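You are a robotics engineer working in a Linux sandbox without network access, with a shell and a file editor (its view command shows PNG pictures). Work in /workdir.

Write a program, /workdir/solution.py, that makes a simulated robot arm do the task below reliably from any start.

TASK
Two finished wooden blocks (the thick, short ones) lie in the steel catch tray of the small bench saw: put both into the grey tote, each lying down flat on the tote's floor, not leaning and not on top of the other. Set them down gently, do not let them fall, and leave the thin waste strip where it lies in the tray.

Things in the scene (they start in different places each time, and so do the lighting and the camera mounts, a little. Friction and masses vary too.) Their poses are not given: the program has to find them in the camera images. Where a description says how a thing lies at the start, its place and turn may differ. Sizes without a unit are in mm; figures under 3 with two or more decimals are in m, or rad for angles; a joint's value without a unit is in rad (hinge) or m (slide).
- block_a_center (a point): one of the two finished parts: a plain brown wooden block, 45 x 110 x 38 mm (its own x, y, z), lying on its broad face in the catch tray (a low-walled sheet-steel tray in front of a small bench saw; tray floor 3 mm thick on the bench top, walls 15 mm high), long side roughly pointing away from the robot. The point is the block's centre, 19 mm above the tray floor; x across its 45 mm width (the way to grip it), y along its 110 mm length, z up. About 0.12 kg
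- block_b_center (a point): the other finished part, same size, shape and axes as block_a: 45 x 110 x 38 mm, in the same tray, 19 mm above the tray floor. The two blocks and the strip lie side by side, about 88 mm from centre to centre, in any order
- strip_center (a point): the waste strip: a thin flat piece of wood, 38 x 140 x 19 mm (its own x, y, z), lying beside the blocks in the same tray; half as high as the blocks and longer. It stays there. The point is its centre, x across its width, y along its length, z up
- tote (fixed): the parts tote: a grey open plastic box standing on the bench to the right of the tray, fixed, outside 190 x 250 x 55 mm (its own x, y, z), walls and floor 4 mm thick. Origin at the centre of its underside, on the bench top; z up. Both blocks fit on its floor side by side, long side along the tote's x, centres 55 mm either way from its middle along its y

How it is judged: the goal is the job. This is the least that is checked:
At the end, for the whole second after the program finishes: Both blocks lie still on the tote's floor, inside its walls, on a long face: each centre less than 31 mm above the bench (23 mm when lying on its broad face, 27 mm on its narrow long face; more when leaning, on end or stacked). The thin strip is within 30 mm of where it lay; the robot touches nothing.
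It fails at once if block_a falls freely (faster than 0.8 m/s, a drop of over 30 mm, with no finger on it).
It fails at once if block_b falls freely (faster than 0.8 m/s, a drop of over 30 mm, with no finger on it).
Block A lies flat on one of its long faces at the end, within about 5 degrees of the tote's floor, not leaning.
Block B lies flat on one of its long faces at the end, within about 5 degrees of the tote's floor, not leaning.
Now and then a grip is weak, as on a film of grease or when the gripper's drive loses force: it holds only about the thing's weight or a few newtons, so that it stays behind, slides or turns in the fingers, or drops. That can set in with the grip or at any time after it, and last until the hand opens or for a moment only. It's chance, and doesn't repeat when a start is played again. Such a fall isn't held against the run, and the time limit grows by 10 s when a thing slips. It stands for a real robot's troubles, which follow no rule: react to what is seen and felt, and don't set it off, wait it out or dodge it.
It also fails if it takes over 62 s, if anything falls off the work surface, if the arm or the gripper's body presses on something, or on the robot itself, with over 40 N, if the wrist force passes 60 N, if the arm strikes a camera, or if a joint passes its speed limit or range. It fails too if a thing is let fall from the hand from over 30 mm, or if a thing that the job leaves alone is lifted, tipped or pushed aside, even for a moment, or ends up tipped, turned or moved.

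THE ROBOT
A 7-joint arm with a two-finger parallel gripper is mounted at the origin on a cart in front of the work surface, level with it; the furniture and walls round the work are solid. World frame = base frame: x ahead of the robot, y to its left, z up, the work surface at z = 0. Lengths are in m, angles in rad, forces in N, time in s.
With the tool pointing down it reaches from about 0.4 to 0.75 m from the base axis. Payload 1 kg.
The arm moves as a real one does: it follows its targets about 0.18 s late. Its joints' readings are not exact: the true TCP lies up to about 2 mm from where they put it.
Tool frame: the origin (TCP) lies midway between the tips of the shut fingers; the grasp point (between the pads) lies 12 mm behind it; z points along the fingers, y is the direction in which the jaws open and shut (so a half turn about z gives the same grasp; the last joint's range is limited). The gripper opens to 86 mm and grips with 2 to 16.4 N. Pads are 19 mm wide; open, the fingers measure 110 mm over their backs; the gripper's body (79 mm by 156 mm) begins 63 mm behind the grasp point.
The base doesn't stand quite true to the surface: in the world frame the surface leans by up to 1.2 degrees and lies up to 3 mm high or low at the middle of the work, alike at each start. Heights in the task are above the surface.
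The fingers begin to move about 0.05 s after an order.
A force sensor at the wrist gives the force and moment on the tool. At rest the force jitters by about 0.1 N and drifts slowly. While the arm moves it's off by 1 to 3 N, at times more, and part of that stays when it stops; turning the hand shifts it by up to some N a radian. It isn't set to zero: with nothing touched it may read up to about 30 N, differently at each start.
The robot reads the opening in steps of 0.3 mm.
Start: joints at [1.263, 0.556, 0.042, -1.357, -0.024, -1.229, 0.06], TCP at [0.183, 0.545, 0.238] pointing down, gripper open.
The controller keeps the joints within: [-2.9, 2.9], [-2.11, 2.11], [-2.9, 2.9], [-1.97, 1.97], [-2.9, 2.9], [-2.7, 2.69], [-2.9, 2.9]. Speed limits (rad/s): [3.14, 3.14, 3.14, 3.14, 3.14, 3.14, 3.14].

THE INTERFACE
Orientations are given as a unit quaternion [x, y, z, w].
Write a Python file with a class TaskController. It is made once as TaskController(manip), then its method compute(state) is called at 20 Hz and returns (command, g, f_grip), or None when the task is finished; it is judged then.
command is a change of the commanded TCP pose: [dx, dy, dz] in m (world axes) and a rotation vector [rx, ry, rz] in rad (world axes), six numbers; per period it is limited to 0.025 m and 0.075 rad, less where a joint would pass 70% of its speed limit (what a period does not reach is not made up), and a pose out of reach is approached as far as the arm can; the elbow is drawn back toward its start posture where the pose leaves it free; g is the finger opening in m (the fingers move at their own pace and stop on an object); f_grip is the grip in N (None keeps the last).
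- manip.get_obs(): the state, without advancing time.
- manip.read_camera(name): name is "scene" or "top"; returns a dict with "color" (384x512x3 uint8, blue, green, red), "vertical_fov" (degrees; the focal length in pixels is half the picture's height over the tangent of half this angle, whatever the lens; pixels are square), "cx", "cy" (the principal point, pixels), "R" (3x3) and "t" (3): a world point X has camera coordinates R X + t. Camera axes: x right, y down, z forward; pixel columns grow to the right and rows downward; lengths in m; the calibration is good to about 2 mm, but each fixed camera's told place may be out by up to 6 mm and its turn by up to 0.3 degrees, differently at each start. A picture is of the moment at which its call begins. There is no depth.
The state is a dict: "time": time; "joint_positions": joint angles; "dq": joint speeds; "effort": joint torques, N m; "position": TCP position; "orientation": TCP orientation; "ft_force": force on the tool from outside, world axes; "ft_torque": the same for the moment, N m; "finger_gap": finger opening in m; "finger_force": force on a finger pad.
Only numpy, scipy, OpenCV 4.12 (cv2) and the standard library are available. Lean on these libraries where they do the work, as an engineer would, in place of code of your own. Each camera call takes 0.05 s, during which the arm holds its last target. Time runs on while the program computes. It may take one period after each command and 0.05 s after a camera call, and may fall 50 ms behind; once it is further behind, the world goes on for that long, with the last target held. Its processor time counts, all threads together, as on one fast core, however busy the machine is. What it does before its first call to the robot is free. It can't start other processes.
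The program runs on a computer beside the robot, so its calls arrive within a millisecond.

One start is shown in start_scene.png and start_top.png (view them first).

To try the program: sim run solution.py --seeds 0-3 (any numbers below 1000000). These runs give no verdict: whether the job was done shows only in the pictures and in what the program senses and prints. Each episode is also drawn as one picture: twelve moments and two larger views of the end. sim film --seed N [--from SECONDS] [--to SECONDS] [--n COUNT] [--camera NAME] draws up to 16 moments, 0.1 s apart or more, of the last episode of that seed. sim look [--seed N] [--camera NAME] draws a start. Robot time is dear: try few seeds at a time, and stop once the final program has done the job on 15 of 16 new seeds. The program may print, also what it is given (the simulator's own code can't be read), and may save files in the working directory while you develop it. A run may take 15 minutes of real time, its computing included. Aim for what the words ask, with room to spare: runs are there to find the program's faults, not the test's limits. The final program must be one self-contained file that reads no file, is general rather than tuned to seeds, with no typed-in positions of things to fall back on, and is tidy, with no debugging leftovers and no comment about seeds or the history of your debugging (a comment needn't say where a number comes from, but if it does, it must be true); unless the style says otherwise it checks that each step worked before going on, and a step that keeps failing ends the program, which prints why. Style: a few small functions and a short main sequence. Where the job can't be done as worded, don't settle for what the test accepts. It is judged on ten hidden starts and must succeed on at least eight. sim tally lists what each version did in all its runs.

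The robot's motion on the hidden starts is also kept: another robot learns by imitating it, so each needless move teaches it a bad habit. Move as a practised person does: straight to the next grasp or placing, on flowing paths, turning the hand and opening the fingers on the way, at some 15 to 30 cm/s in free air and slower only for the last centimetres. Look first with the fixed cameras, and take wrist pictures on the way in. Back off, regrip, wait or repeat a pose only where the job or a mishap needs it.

View /workdir/start_scene.png

View /workdir/start_top.png

```bash
cd /workdir; ls -la; sim --help; sim run --help; sim look --help; python3 -c "import cv2,scipy;print(cv2.__version__,scipy.__version__)"; nproc
```

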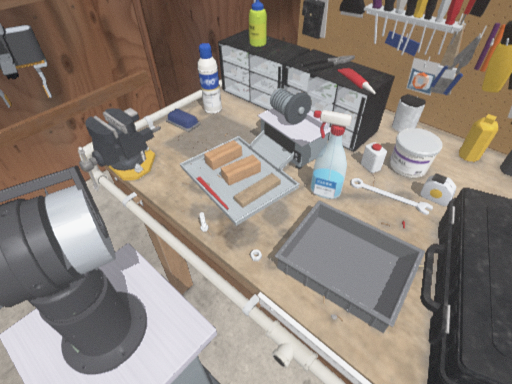

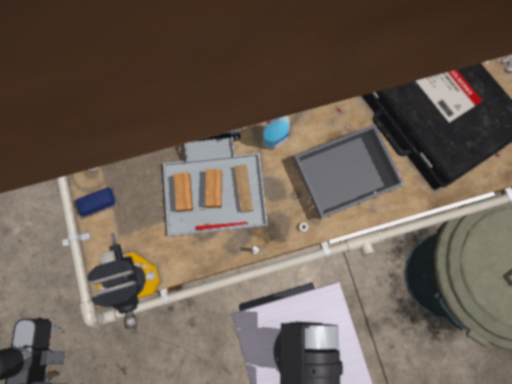

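```text
total 588
drwxr-xr-x  3 agent agent   4096 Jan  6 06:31 .
drwxr-xr-x 23 root  root    4096 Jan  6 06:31 ..
drwxr-xr-x  2 agent agent   4096 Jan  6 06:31 pics
-rw-r--r--  1 agent agent 338341 Jan  1  1970 start_scene.png
-rw-r--r--  1 agent agent 249618 Jan  1  1970 start_top.png
usage: sim [-h] {run,look,film,tally} ...

positional arguments:
  {run,look,film,tally}

options:
  -h, --help            show this help message and exit
usage: sim run [-h] [--seeds SEEDS] [--film] program

positional arguments:
  program

options:
  -h, --help     show this help message and exit
  --seeds SEEDS
  --film
usage: sim look [-h] [--seed SEED] [--camera CAMERA]

options:
  -h, --help       show this help message and exit
  --seed SEED
  --camera CAMERA
4.12.0 1.16.1
4
```

```bash
cd /workdir; for s in 1 2 3 4 5 6; do sim look --seed $s; done; ls pics; sim tally
```

```text
picture: /workdir/pics/look_1.png
picture: /workdir/pics/look_2.png
picture: /workdir/pics/look_3.png
picture: /workdir/pics/look_4.png
picture: /workdir/pics/look_5.png
picture: /workdir/pics/look_6.png
look_1.png
look_2.png
look_3.png
look_4.png
look_5.png
look_6.png
no runs yet
```

View /workdir/pics/look_1.png

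```bash
cd /workdir; python3 -c "
import cv2
print(cv2.imread('pics/look_1.png').shape)"
```

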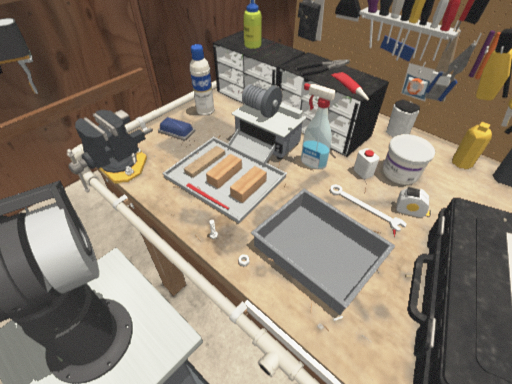

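```text
(384, 512, 3)
```

```bash
cd /workdir; mkdir -p data; cat > grab.py <<'E'
import numpy as np, pickle, os, glob
class TaskController:
    def __init__(s, manip): s.m=manip
    def compute(s, state):
        d={n:s.m.read_camera(n) for n in ("scene","top")}
        d['top2']=s.m.read_camera('top')
        d['state']=state
        k=len(glob.glob('/workdir/data/s*.pkl'))
        pickle.dump(d,open(f'/workdir/data/s{k}.pkl','wb'))
        print(k,state)
        for n in ("scene","top"):
            c=d[n]; print(n,{k:v for k,v in c.items() if k!='color'}, -np.array(c['R']).T@c['t'])
        return None
E
sim run grab.py --seeds 0-1; ls data pics
```

```text
seed 0: ran (1.45 s)
  peaks (forces smoothed over 0.04 s; joint_speed as a share of its limit): {'wrist_N': 0.15, 'joint_speed': 0.0}
  printed:
    1 {'time': 0.0, 'joint_positions': array([ 1.26249482,  0.55585975,  0.04352216, -1.36554877, -0.02163473,
           -1.22945325,  0.06034629]), 'dq': array([-0.00662098, -0.0015501 , -0.00456496, -0.00144907, -0.00090503,
            0.00394741,  0.0004333 ]), 'effort': array([-4.28342657e-02, -3.95987587e+01, -1.62584128e+00,  9.10613776e+00,
           -6.30607071e-01,  3.24963918e-03,  1.73969458e-02]), 'position': array([0.18129362, 0.54179338, 0.23544462]), 'orientation': array([ 0.81196035,  0.58369471, -0.00422484,  0.00174046]), 'ft_force': array([ 2.68326207,  5.03528381, -8.42632108]), 'ft_torque': array([ 0.12550055, -0.16160498, -0.05846578]), 'finger_force': 0.0, 'finger_gap': 0.085484}
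    scene {'vertical_fov': 61.850801913625396, 'cx': 255.40305946867755, 'cy': 191.96105230120838, 'R': array([[ 0.66934725, -0.74281933, -0.01391746],
           [-0.55569202, -0.4881191 , -0.67301272],
           [ 0.49313348,  0.45821304, -0.73949995]]), 't': array([-0.3187401 ,  0.26782148,  0.65435627])} [ 0.03948909 -0.4058721   0.65970764]
    top {'vertical_fov': 45.482111381704705, 'cx': 258.26679617122505, 'cy': 184.94410593665222, 'R': array([[-0.26749457, -0.96342522,  0.01607801],
           [-0.93822814,  0.2566252 , -0.23210226],
           [ 0.21948714, -0.07717094, -0.9725585 ]]), 't': array([0.13240862, 0.45715493, 1.25378371])} [0.1891448  0.10700399 1.32335583]
seed 1: ran (1.45 s)
  peaks (forces smoothed over 0.04 s; joint_speed as a share of its limit): {'wrist_N': 0.15, 'joint_speed': 0.0}
  printed:
    0 {'time': 0.0, 'joint_positions': array([ 1.26252424,  0.55588671,  0.04348113, -1.36557805, -0.02162642,
           -1.22937544,  0.06028815]), 'dq': array([-0.00632423, -0.00079648, -0.00069334,  0.00030646, -0.0006503 ,
            0.00240707,  0.00101468]), 'effort': array([-4.03446131e-02, -3.95802334e+01, -1.61693545e+00,  9.12819016e+00,
           -6.14104898e-01,  1.03646829e-02,  1.71068881e-02]), 'position': array([0.18129647, 0.54179945, 0.23542128]), 'orientation': array([ 0.81194571,  0.58371517, -0.00421298,  0.00173861]), 'ft_force': array([ 0.71614654, -4.88722875, -2.17518673]), 'ft_torque': array([-0.05187249,  0.00912804, -0.05414701]), 'finger_force': 0.0, 'finger_gap': 0.085484}
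    scene {'vertical_fov': 61.850801913625396, 'cx': 255.40305946867755, 'cy': 191.96105230120838, 'R': array([[ 0.67431695, -0.7384106 ,  0.00681516],
           [-0.53647292, -0.49620762, -0.68262347],
           [ 0.50743813,  0.45664843, -0.7307385 ]]), 't': array([-0.32814452,  0.28955825,  0.63249011])} [ 0.05566397 -0.38745     0.66208049]
    top {'vertical_fov': 45.482111381704705, 'cx': 258.26679617122505, 'cy': 184.94410593665222, 'R': array([[-0.35530878, -0.93471974,  0.00739389],
           [-0.91403428,  0.345768  , -0.21209862],
           [ 0.1956962 , -0.08211877, -0.9772203 ]]), 't': array([0.14733536, 0.41915931, 1.25991774])} [0.18891442 0.09624829 1.31903092]
2 run
data:
s0.pkl
s1.pkl

pics:
look_1.png
look_2.png
look_3.png
look_4.png
look_5.png
look_6.png
```

```bash
cd /workdir; cat > grab.py <<'E'
import numpy as np, pickle
class TaskController:
    def __init__(s, manip): s.m=manip
    def compute(s, state):
        d={n:s.m.read_camera(n) for n in ("scene","top")}
        d['state']=state
        k='%d'%(abs(d['scene']['t'][0])*1e6)
        pickle.dump(d,open(f'/workdir/data/k{k}.pkl','wb'))
        print(k)
        return None
E
sim run grab.py --seeds 2-11 | grep -v peaks | paste - - - > map.txt; cat map.txt
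python3 - <<'E'
import re,os
os.rename('data/s1.pkl','data/d0.pkl');os.rename('data/s0.pkl','data/d1.pkl')
for l in open('map.txt'):
    m=re.match(r'seed (\d+).*printed:\s+(\d+)',l)
    if m: os.rename(f'data/k{m[2]}.pkl',f'data/d{m[1]}.pkl')
import pickle,cv2,numpy as np
for n in('scene','top'):
    ims=[pickle.load(open(f'data/d{i}.pkl','rb'))[n]['color'] for i in range(12)]
    cv2.imwrite(f'pics/all_{n}.png',np.vstack([np.hstack(ims[i:i+4]) for i in (0,4,8)]))
E
```

View /workdir/pics/all_scene.png

View /workdir/pics/all_top.png

```text
seed 2: ran (1.4 s)	  printed:	    329466
seed 3: ran (1.4 s)	  printed:	    327539
seed 4: ran (1.4 s)	  printed:	    327476
seed 5: ran (1.4 s)	  printed:	    316955
seed 6: ran (1.4 s)	  printed:	    318198
seed 7: ran (1.4 s)	  printed:	    322203
seed 8: ran (1.4 s)	  printed:	    327417
seed 9: ran (1.4 s)	  printed:	    311768
seed 10: ran (1.4 s)	  printed:	    325268
seed 11: ran (1.4 s)	  printed:	    311068
10 run
```

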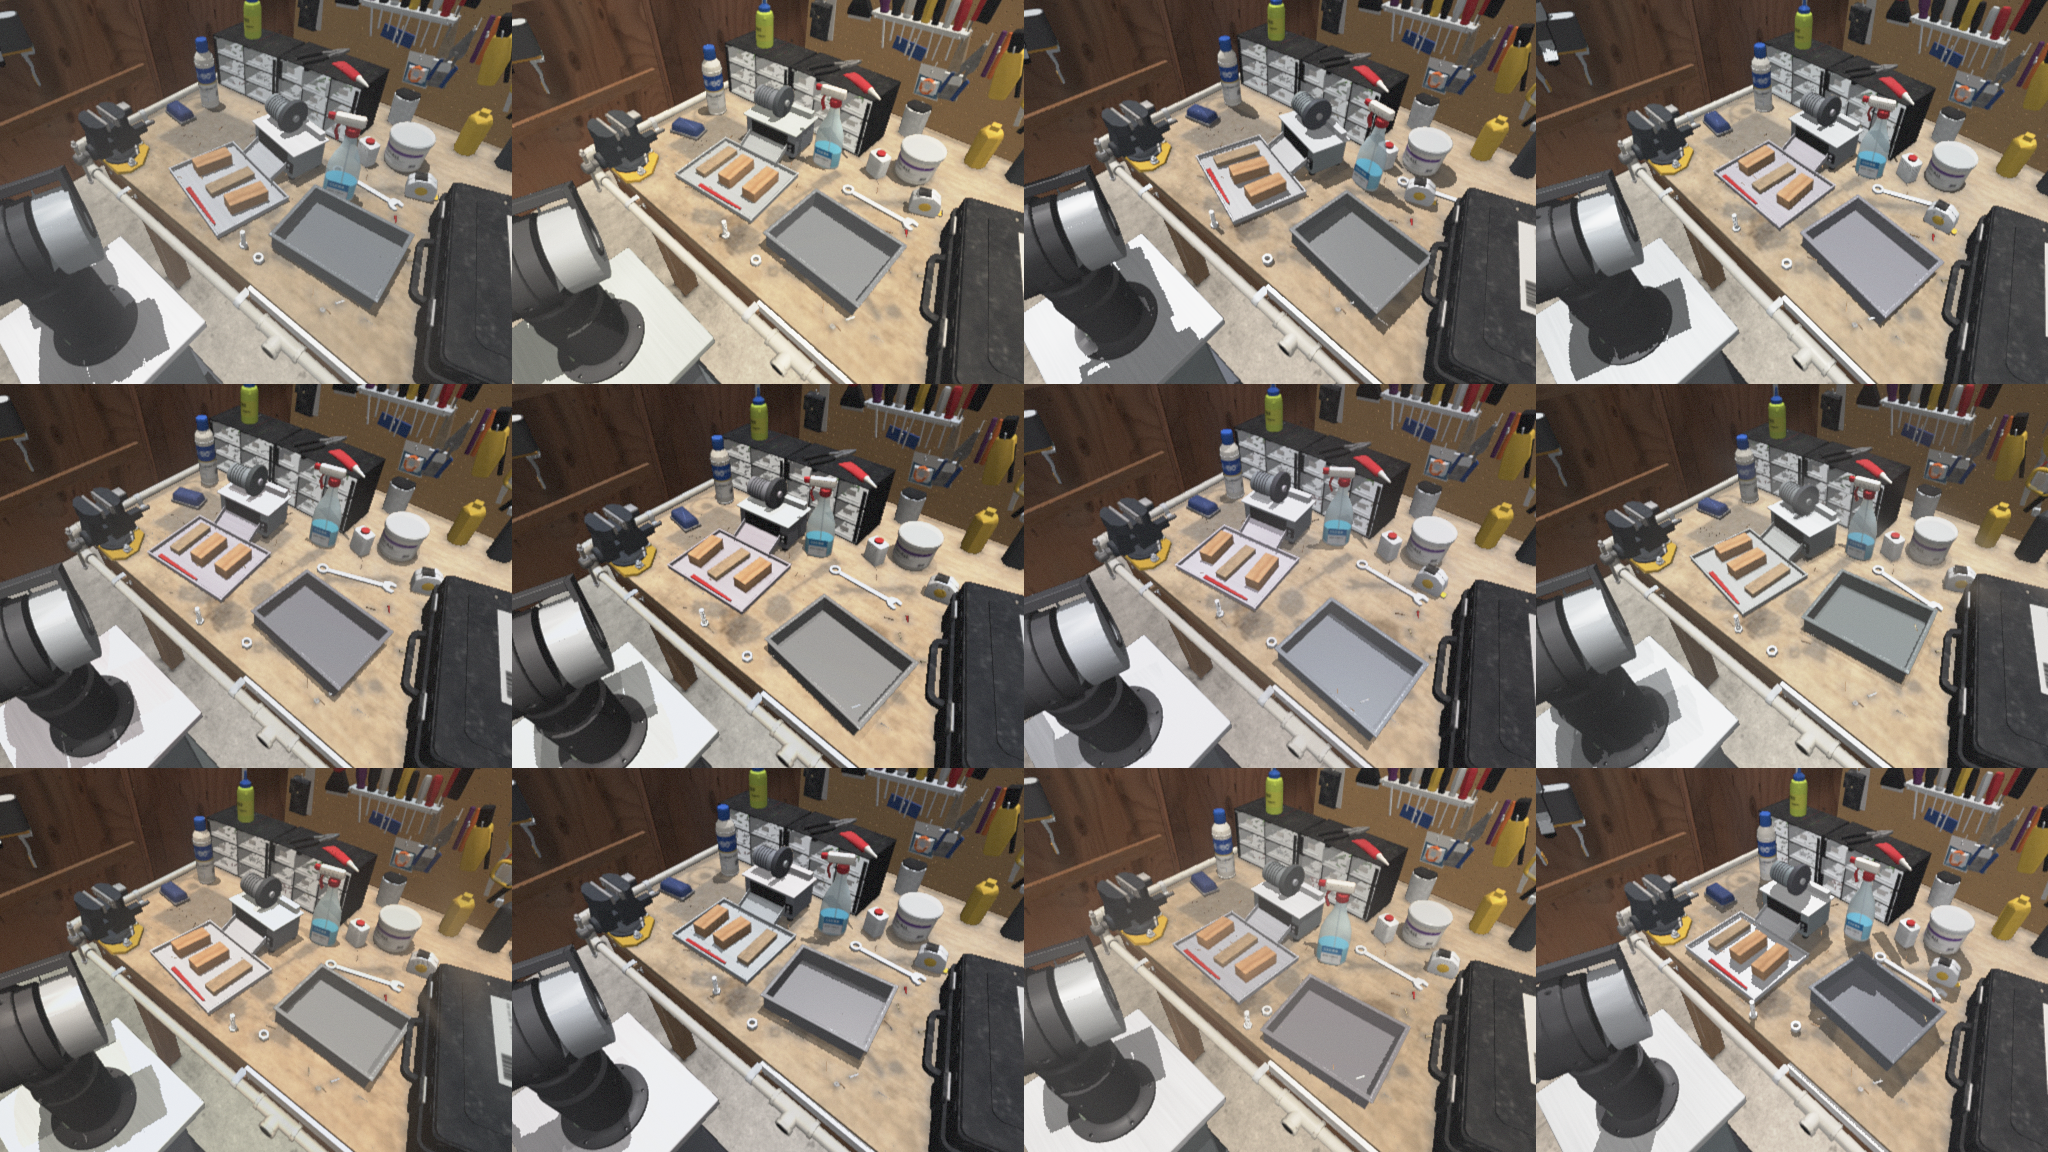

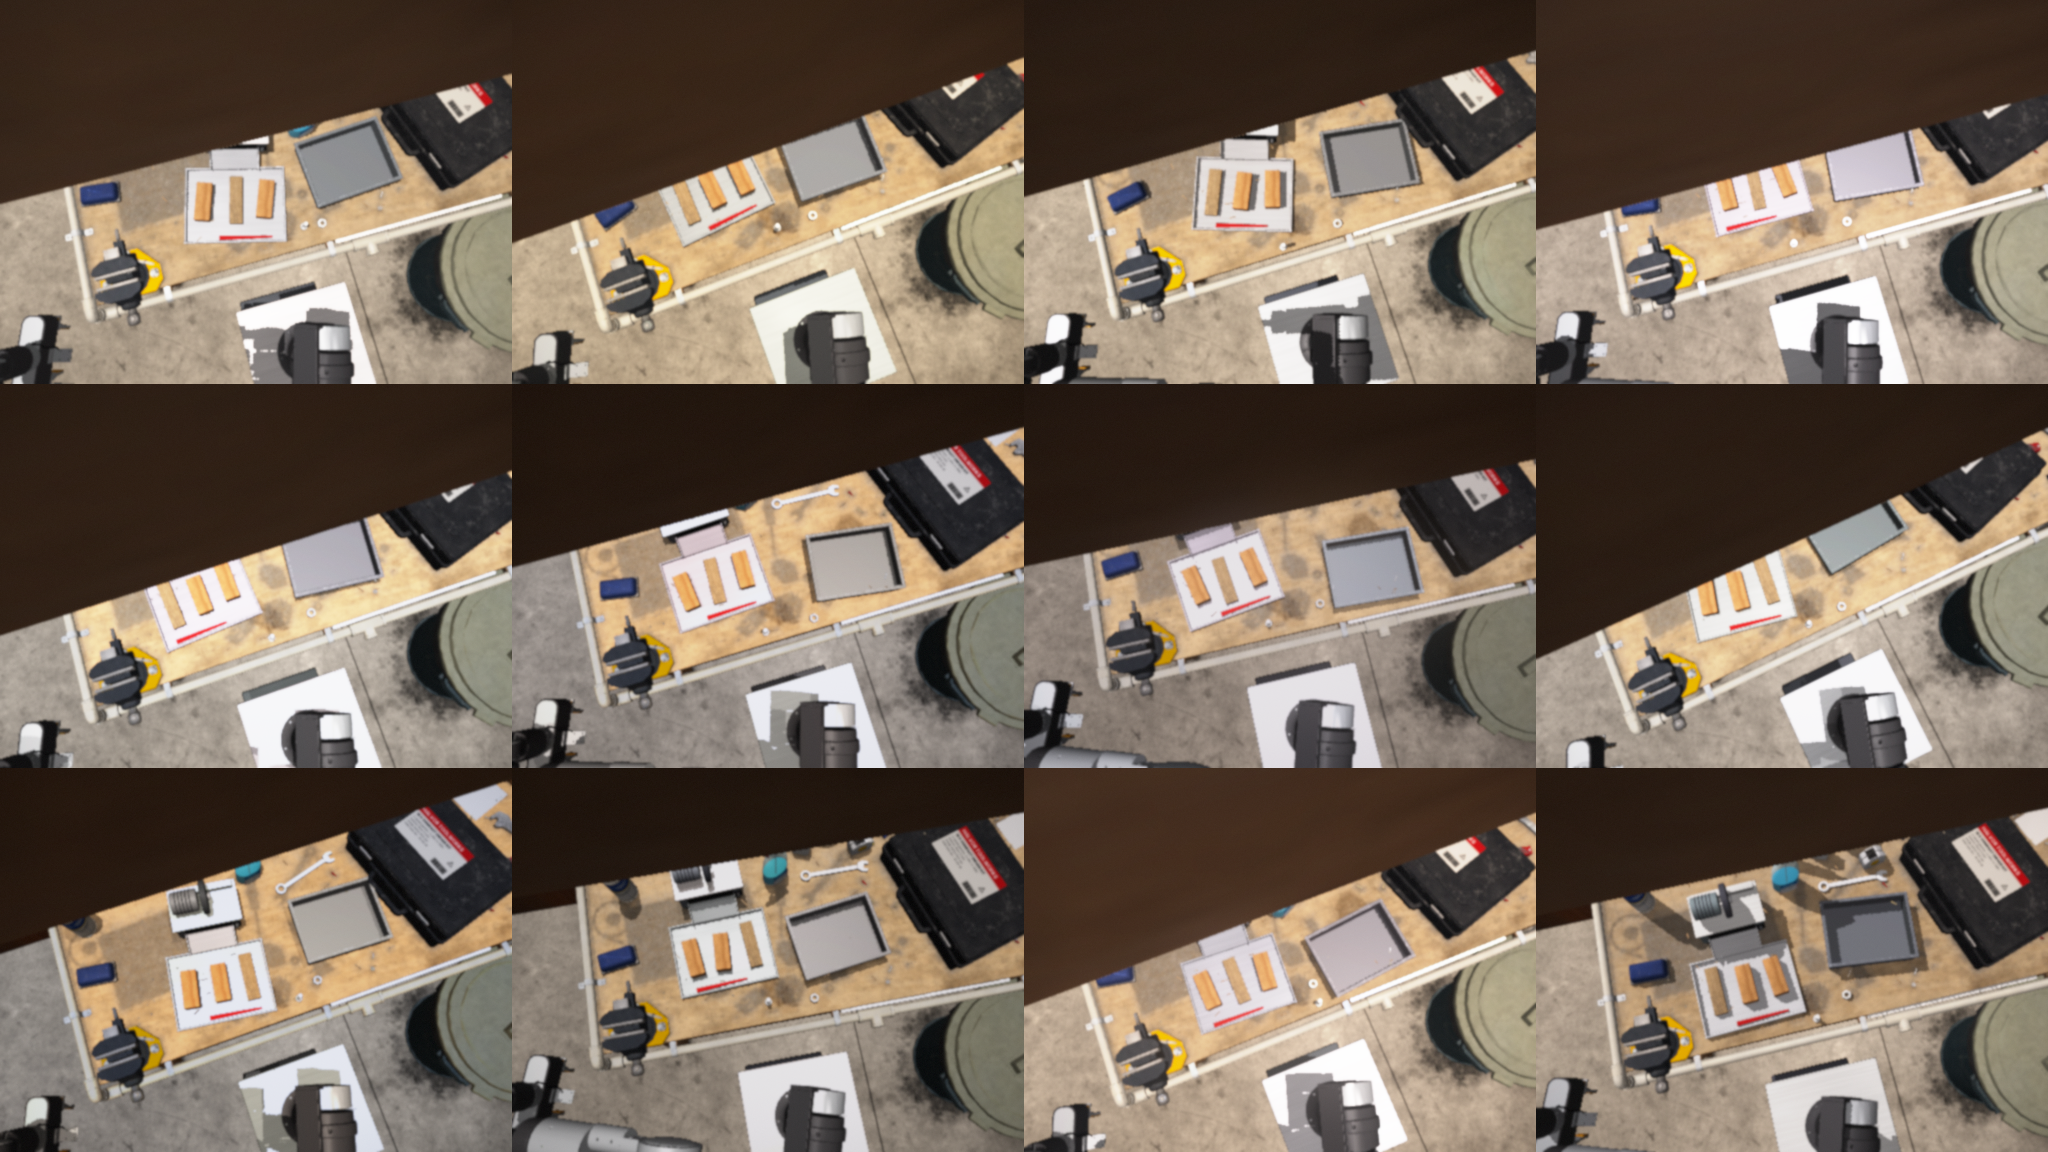

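```bash
cd /workdir; cat > u.py <<'E'
import pickle,cv2,numpy as np
def load(i): return pickle.load(open(f'/workdir/data/d{i}.pkl','rb'))
def proj(c,P):
    f=192/np.tan(np.radians(c['vertical_fov'])/2); q=P@np.array(c['R']).T+c['t']
    return q[...,:2]/q[...,2:]*f+[c['cx'],c['cy']]
def ortho(c,z,res=.001):
    xs=np.arange(.85,.2,-res); ys=np.arange(.5,-.5,-res)
    X,Y=np.meshgrid(xs,ys,indexing='ij'); uv=proj(c,np.dstack([X,Y,X*0+z])).astype('f4')
    im=cv2.remap(c['color'],uv[...,0],uv[...,1],cv2.INTER_CUBIC)
    for x in np.arange(.3,.85,.1):
        for y in np.arange(-.4,.5,.1): cv2.circle(im,(int(round((.5-y)/res)),int(round((.85-x)/res))),2,(0,255,0),-1)
    return im
E
python3 - <<'E'
from u import *
cv2.imwrite('pics/o.png',np.vstack([np.hstack([ortho(load(i)[n],.041) for n in('scene','top')]) for i in (0,9)]))
cv2.imwrite('pics/z.png',np.vstack([np.hstack([cv2.resize(load(i)['scene']['color'][110:350,130:430],None,fx=3.3,fy=3.3,interpolation=cv2.INTER_CUBIC) for i in r]) for r in ((0,2),(10,11))]))
E
```

View /workdir/pics/o.png

View /workdir/pics/z.png

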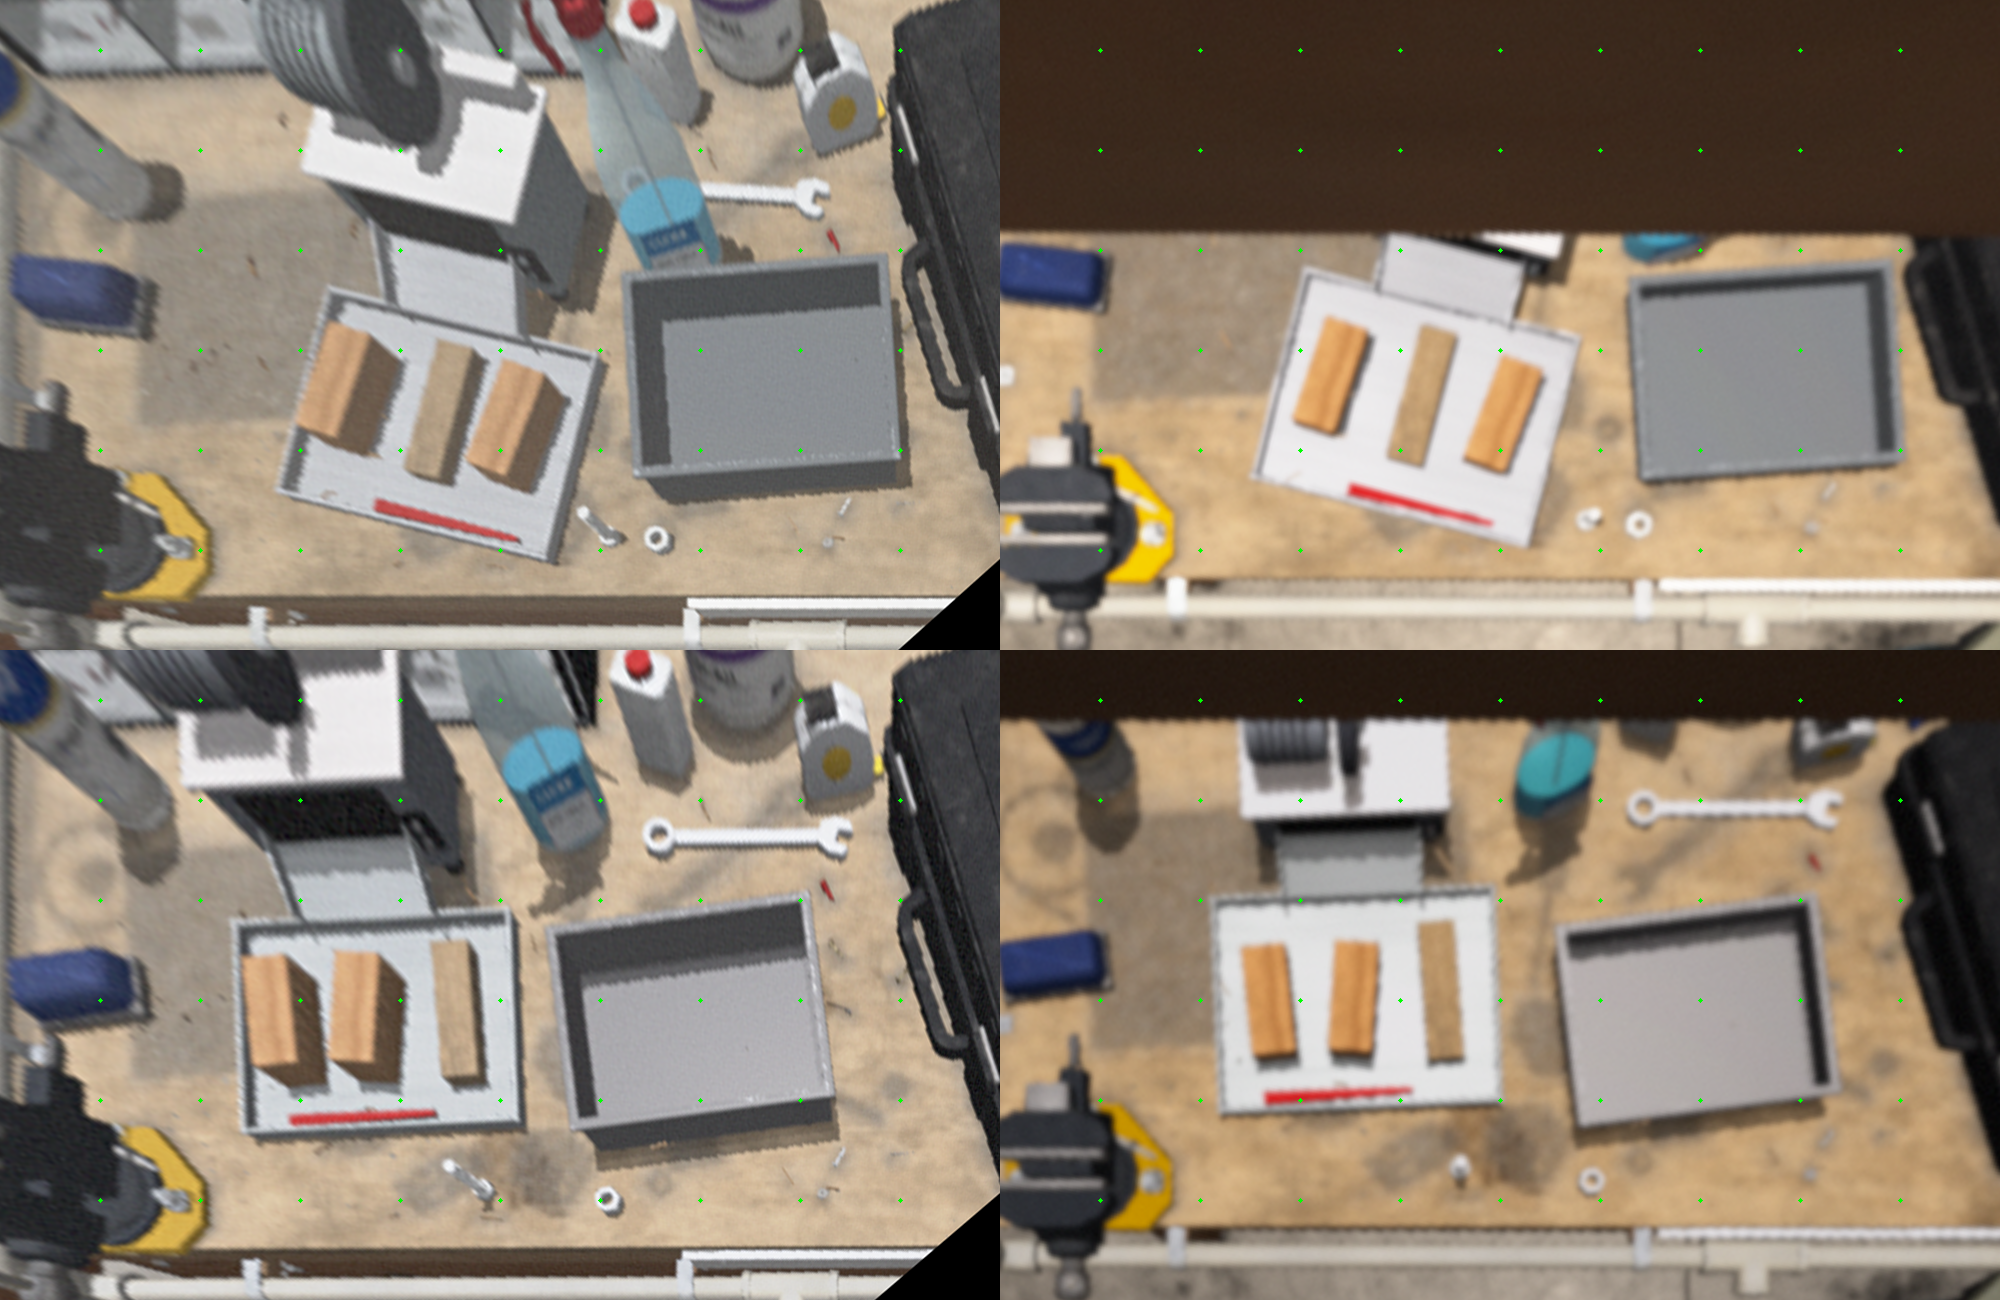

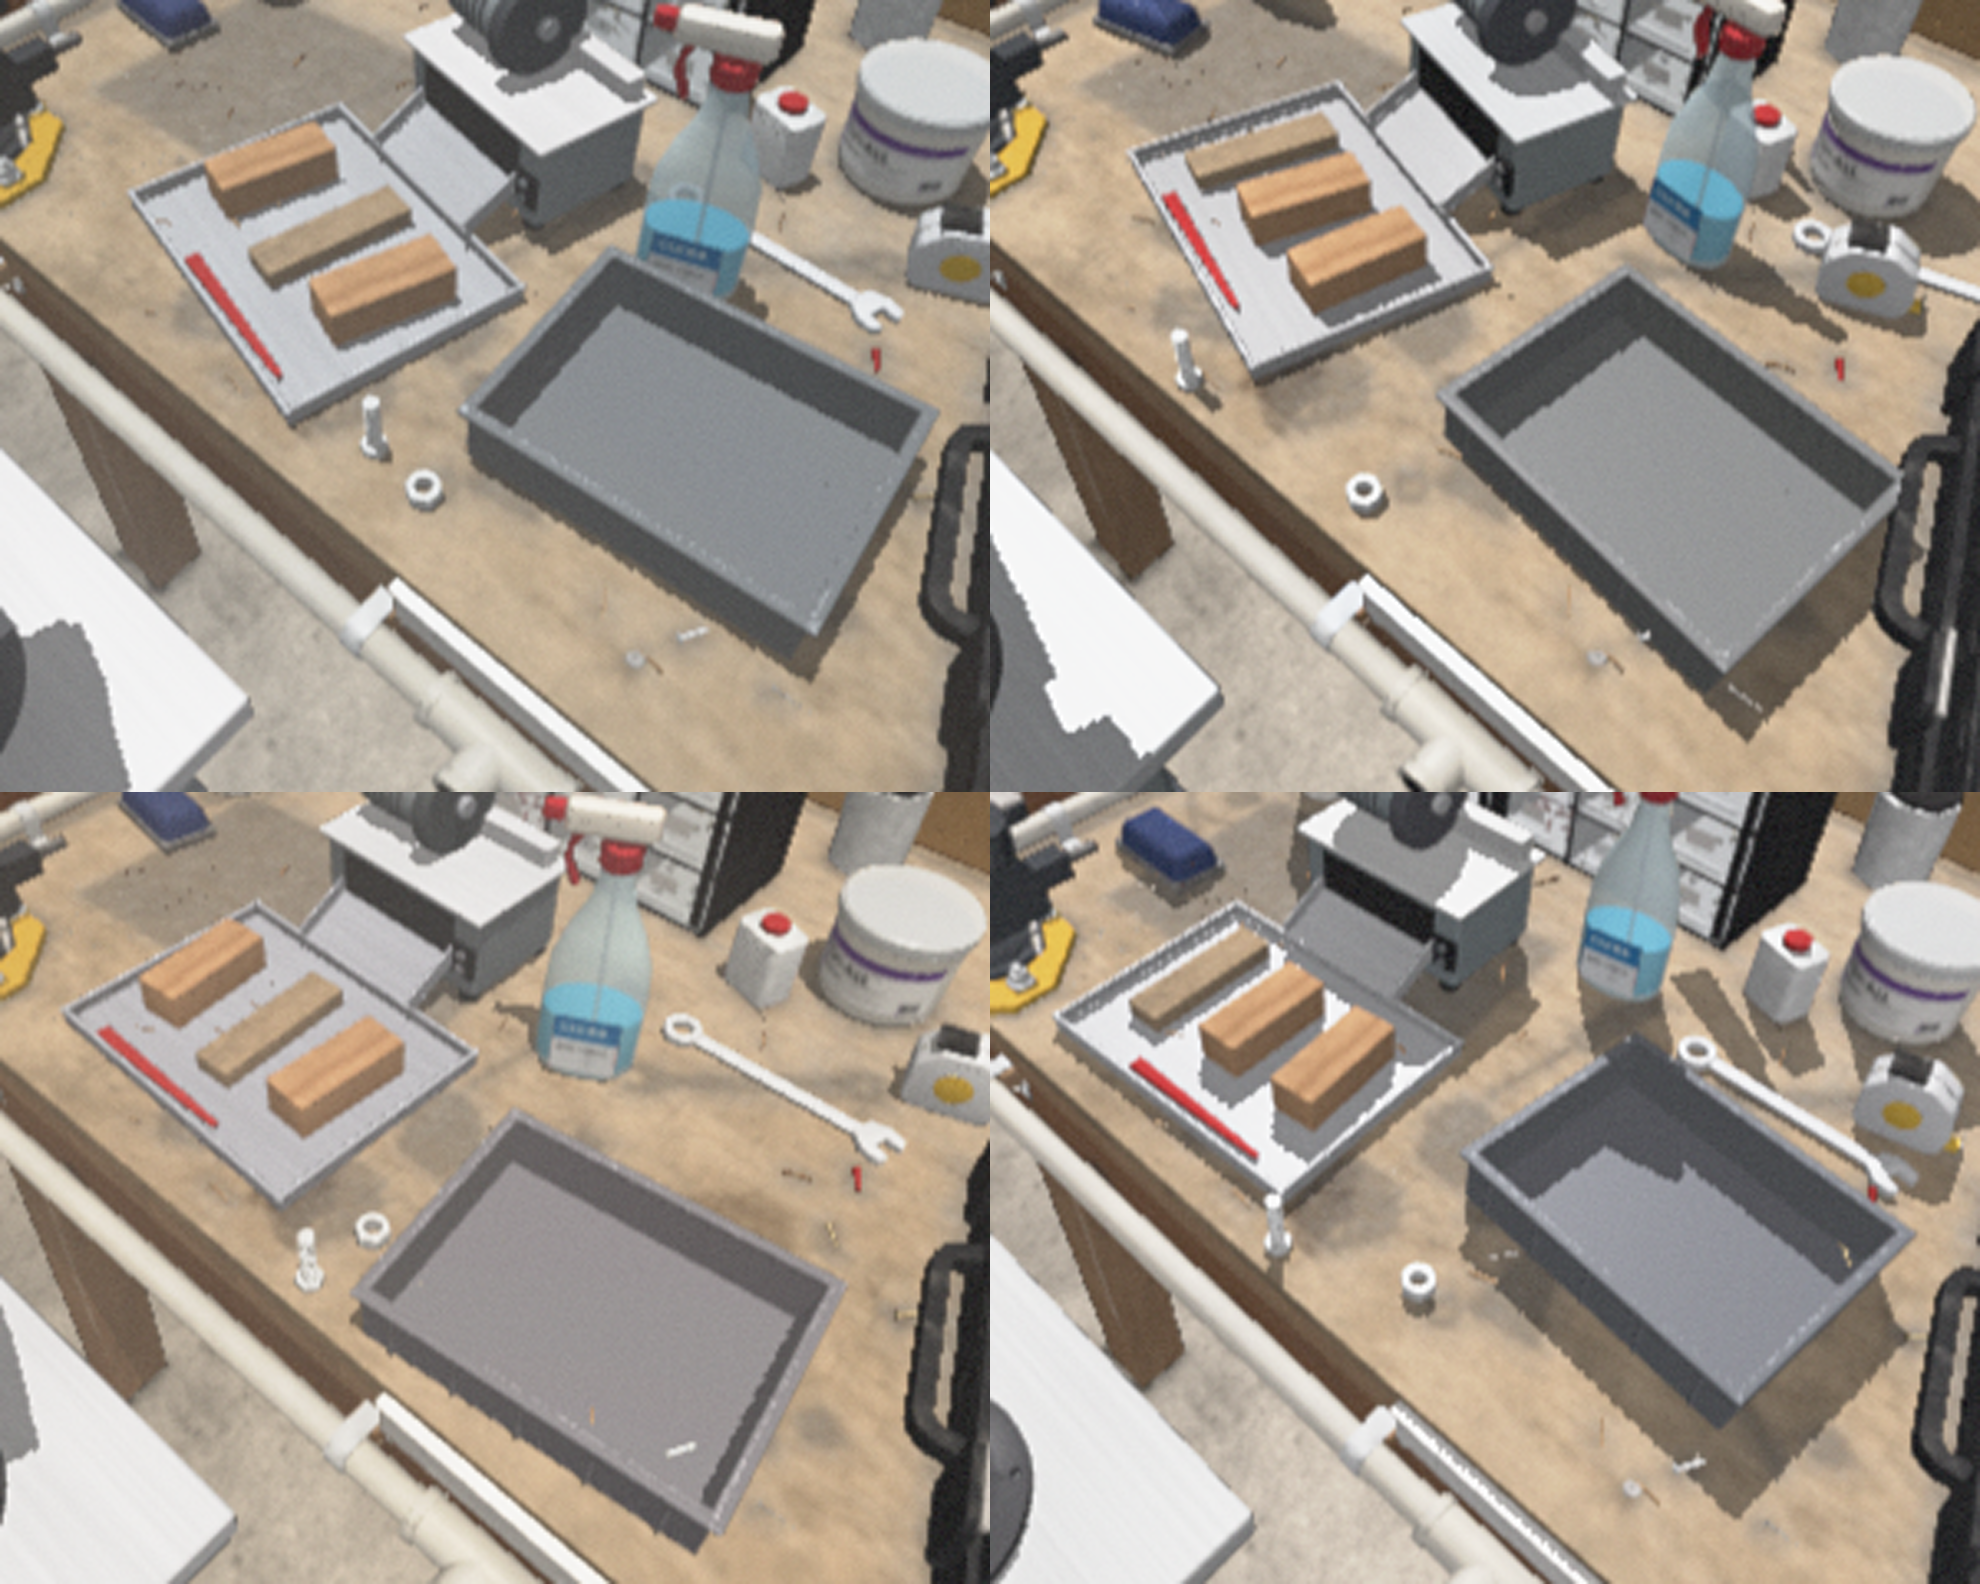

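```bash
cd /workdir; python3 - <<'E'
from u import *
import matplotlib
E
python3 - <<'E'
from u import *
rows=[]
for i in (0,3,4,7,10,11):
    r=[]
    for n,sl in (('scene',np.s_[110:350,130:430]),('top',np.s_[70:310,130:430])):
        im=load(i)[n]['color'][sl]; L=np.log(cv2.GaussianBlur(im.astype('f4'),(0,0),.6)+4)
        rg=L[...,2]-L[...,1]; gb=L[...,1]-L[...,0]
        f=lambda a:cv2.applyColorMap(np.clip((a+.1)/.6*255,0,255).astype('u1'),cv2.COLORMAP_TURBO)
        r+=[im,f(rg),f(gb)]
    rows.append(np.hstack(r))
cv2.imwrite('pics/c.png',np.vstack(rows))
E
```

View /workdir/pics/c.png

```text
Traceback (most recent call last):
  File "<stdin>", line 2, in <module>
ModuleNotFoundError: No module named 'matplotlib'
```

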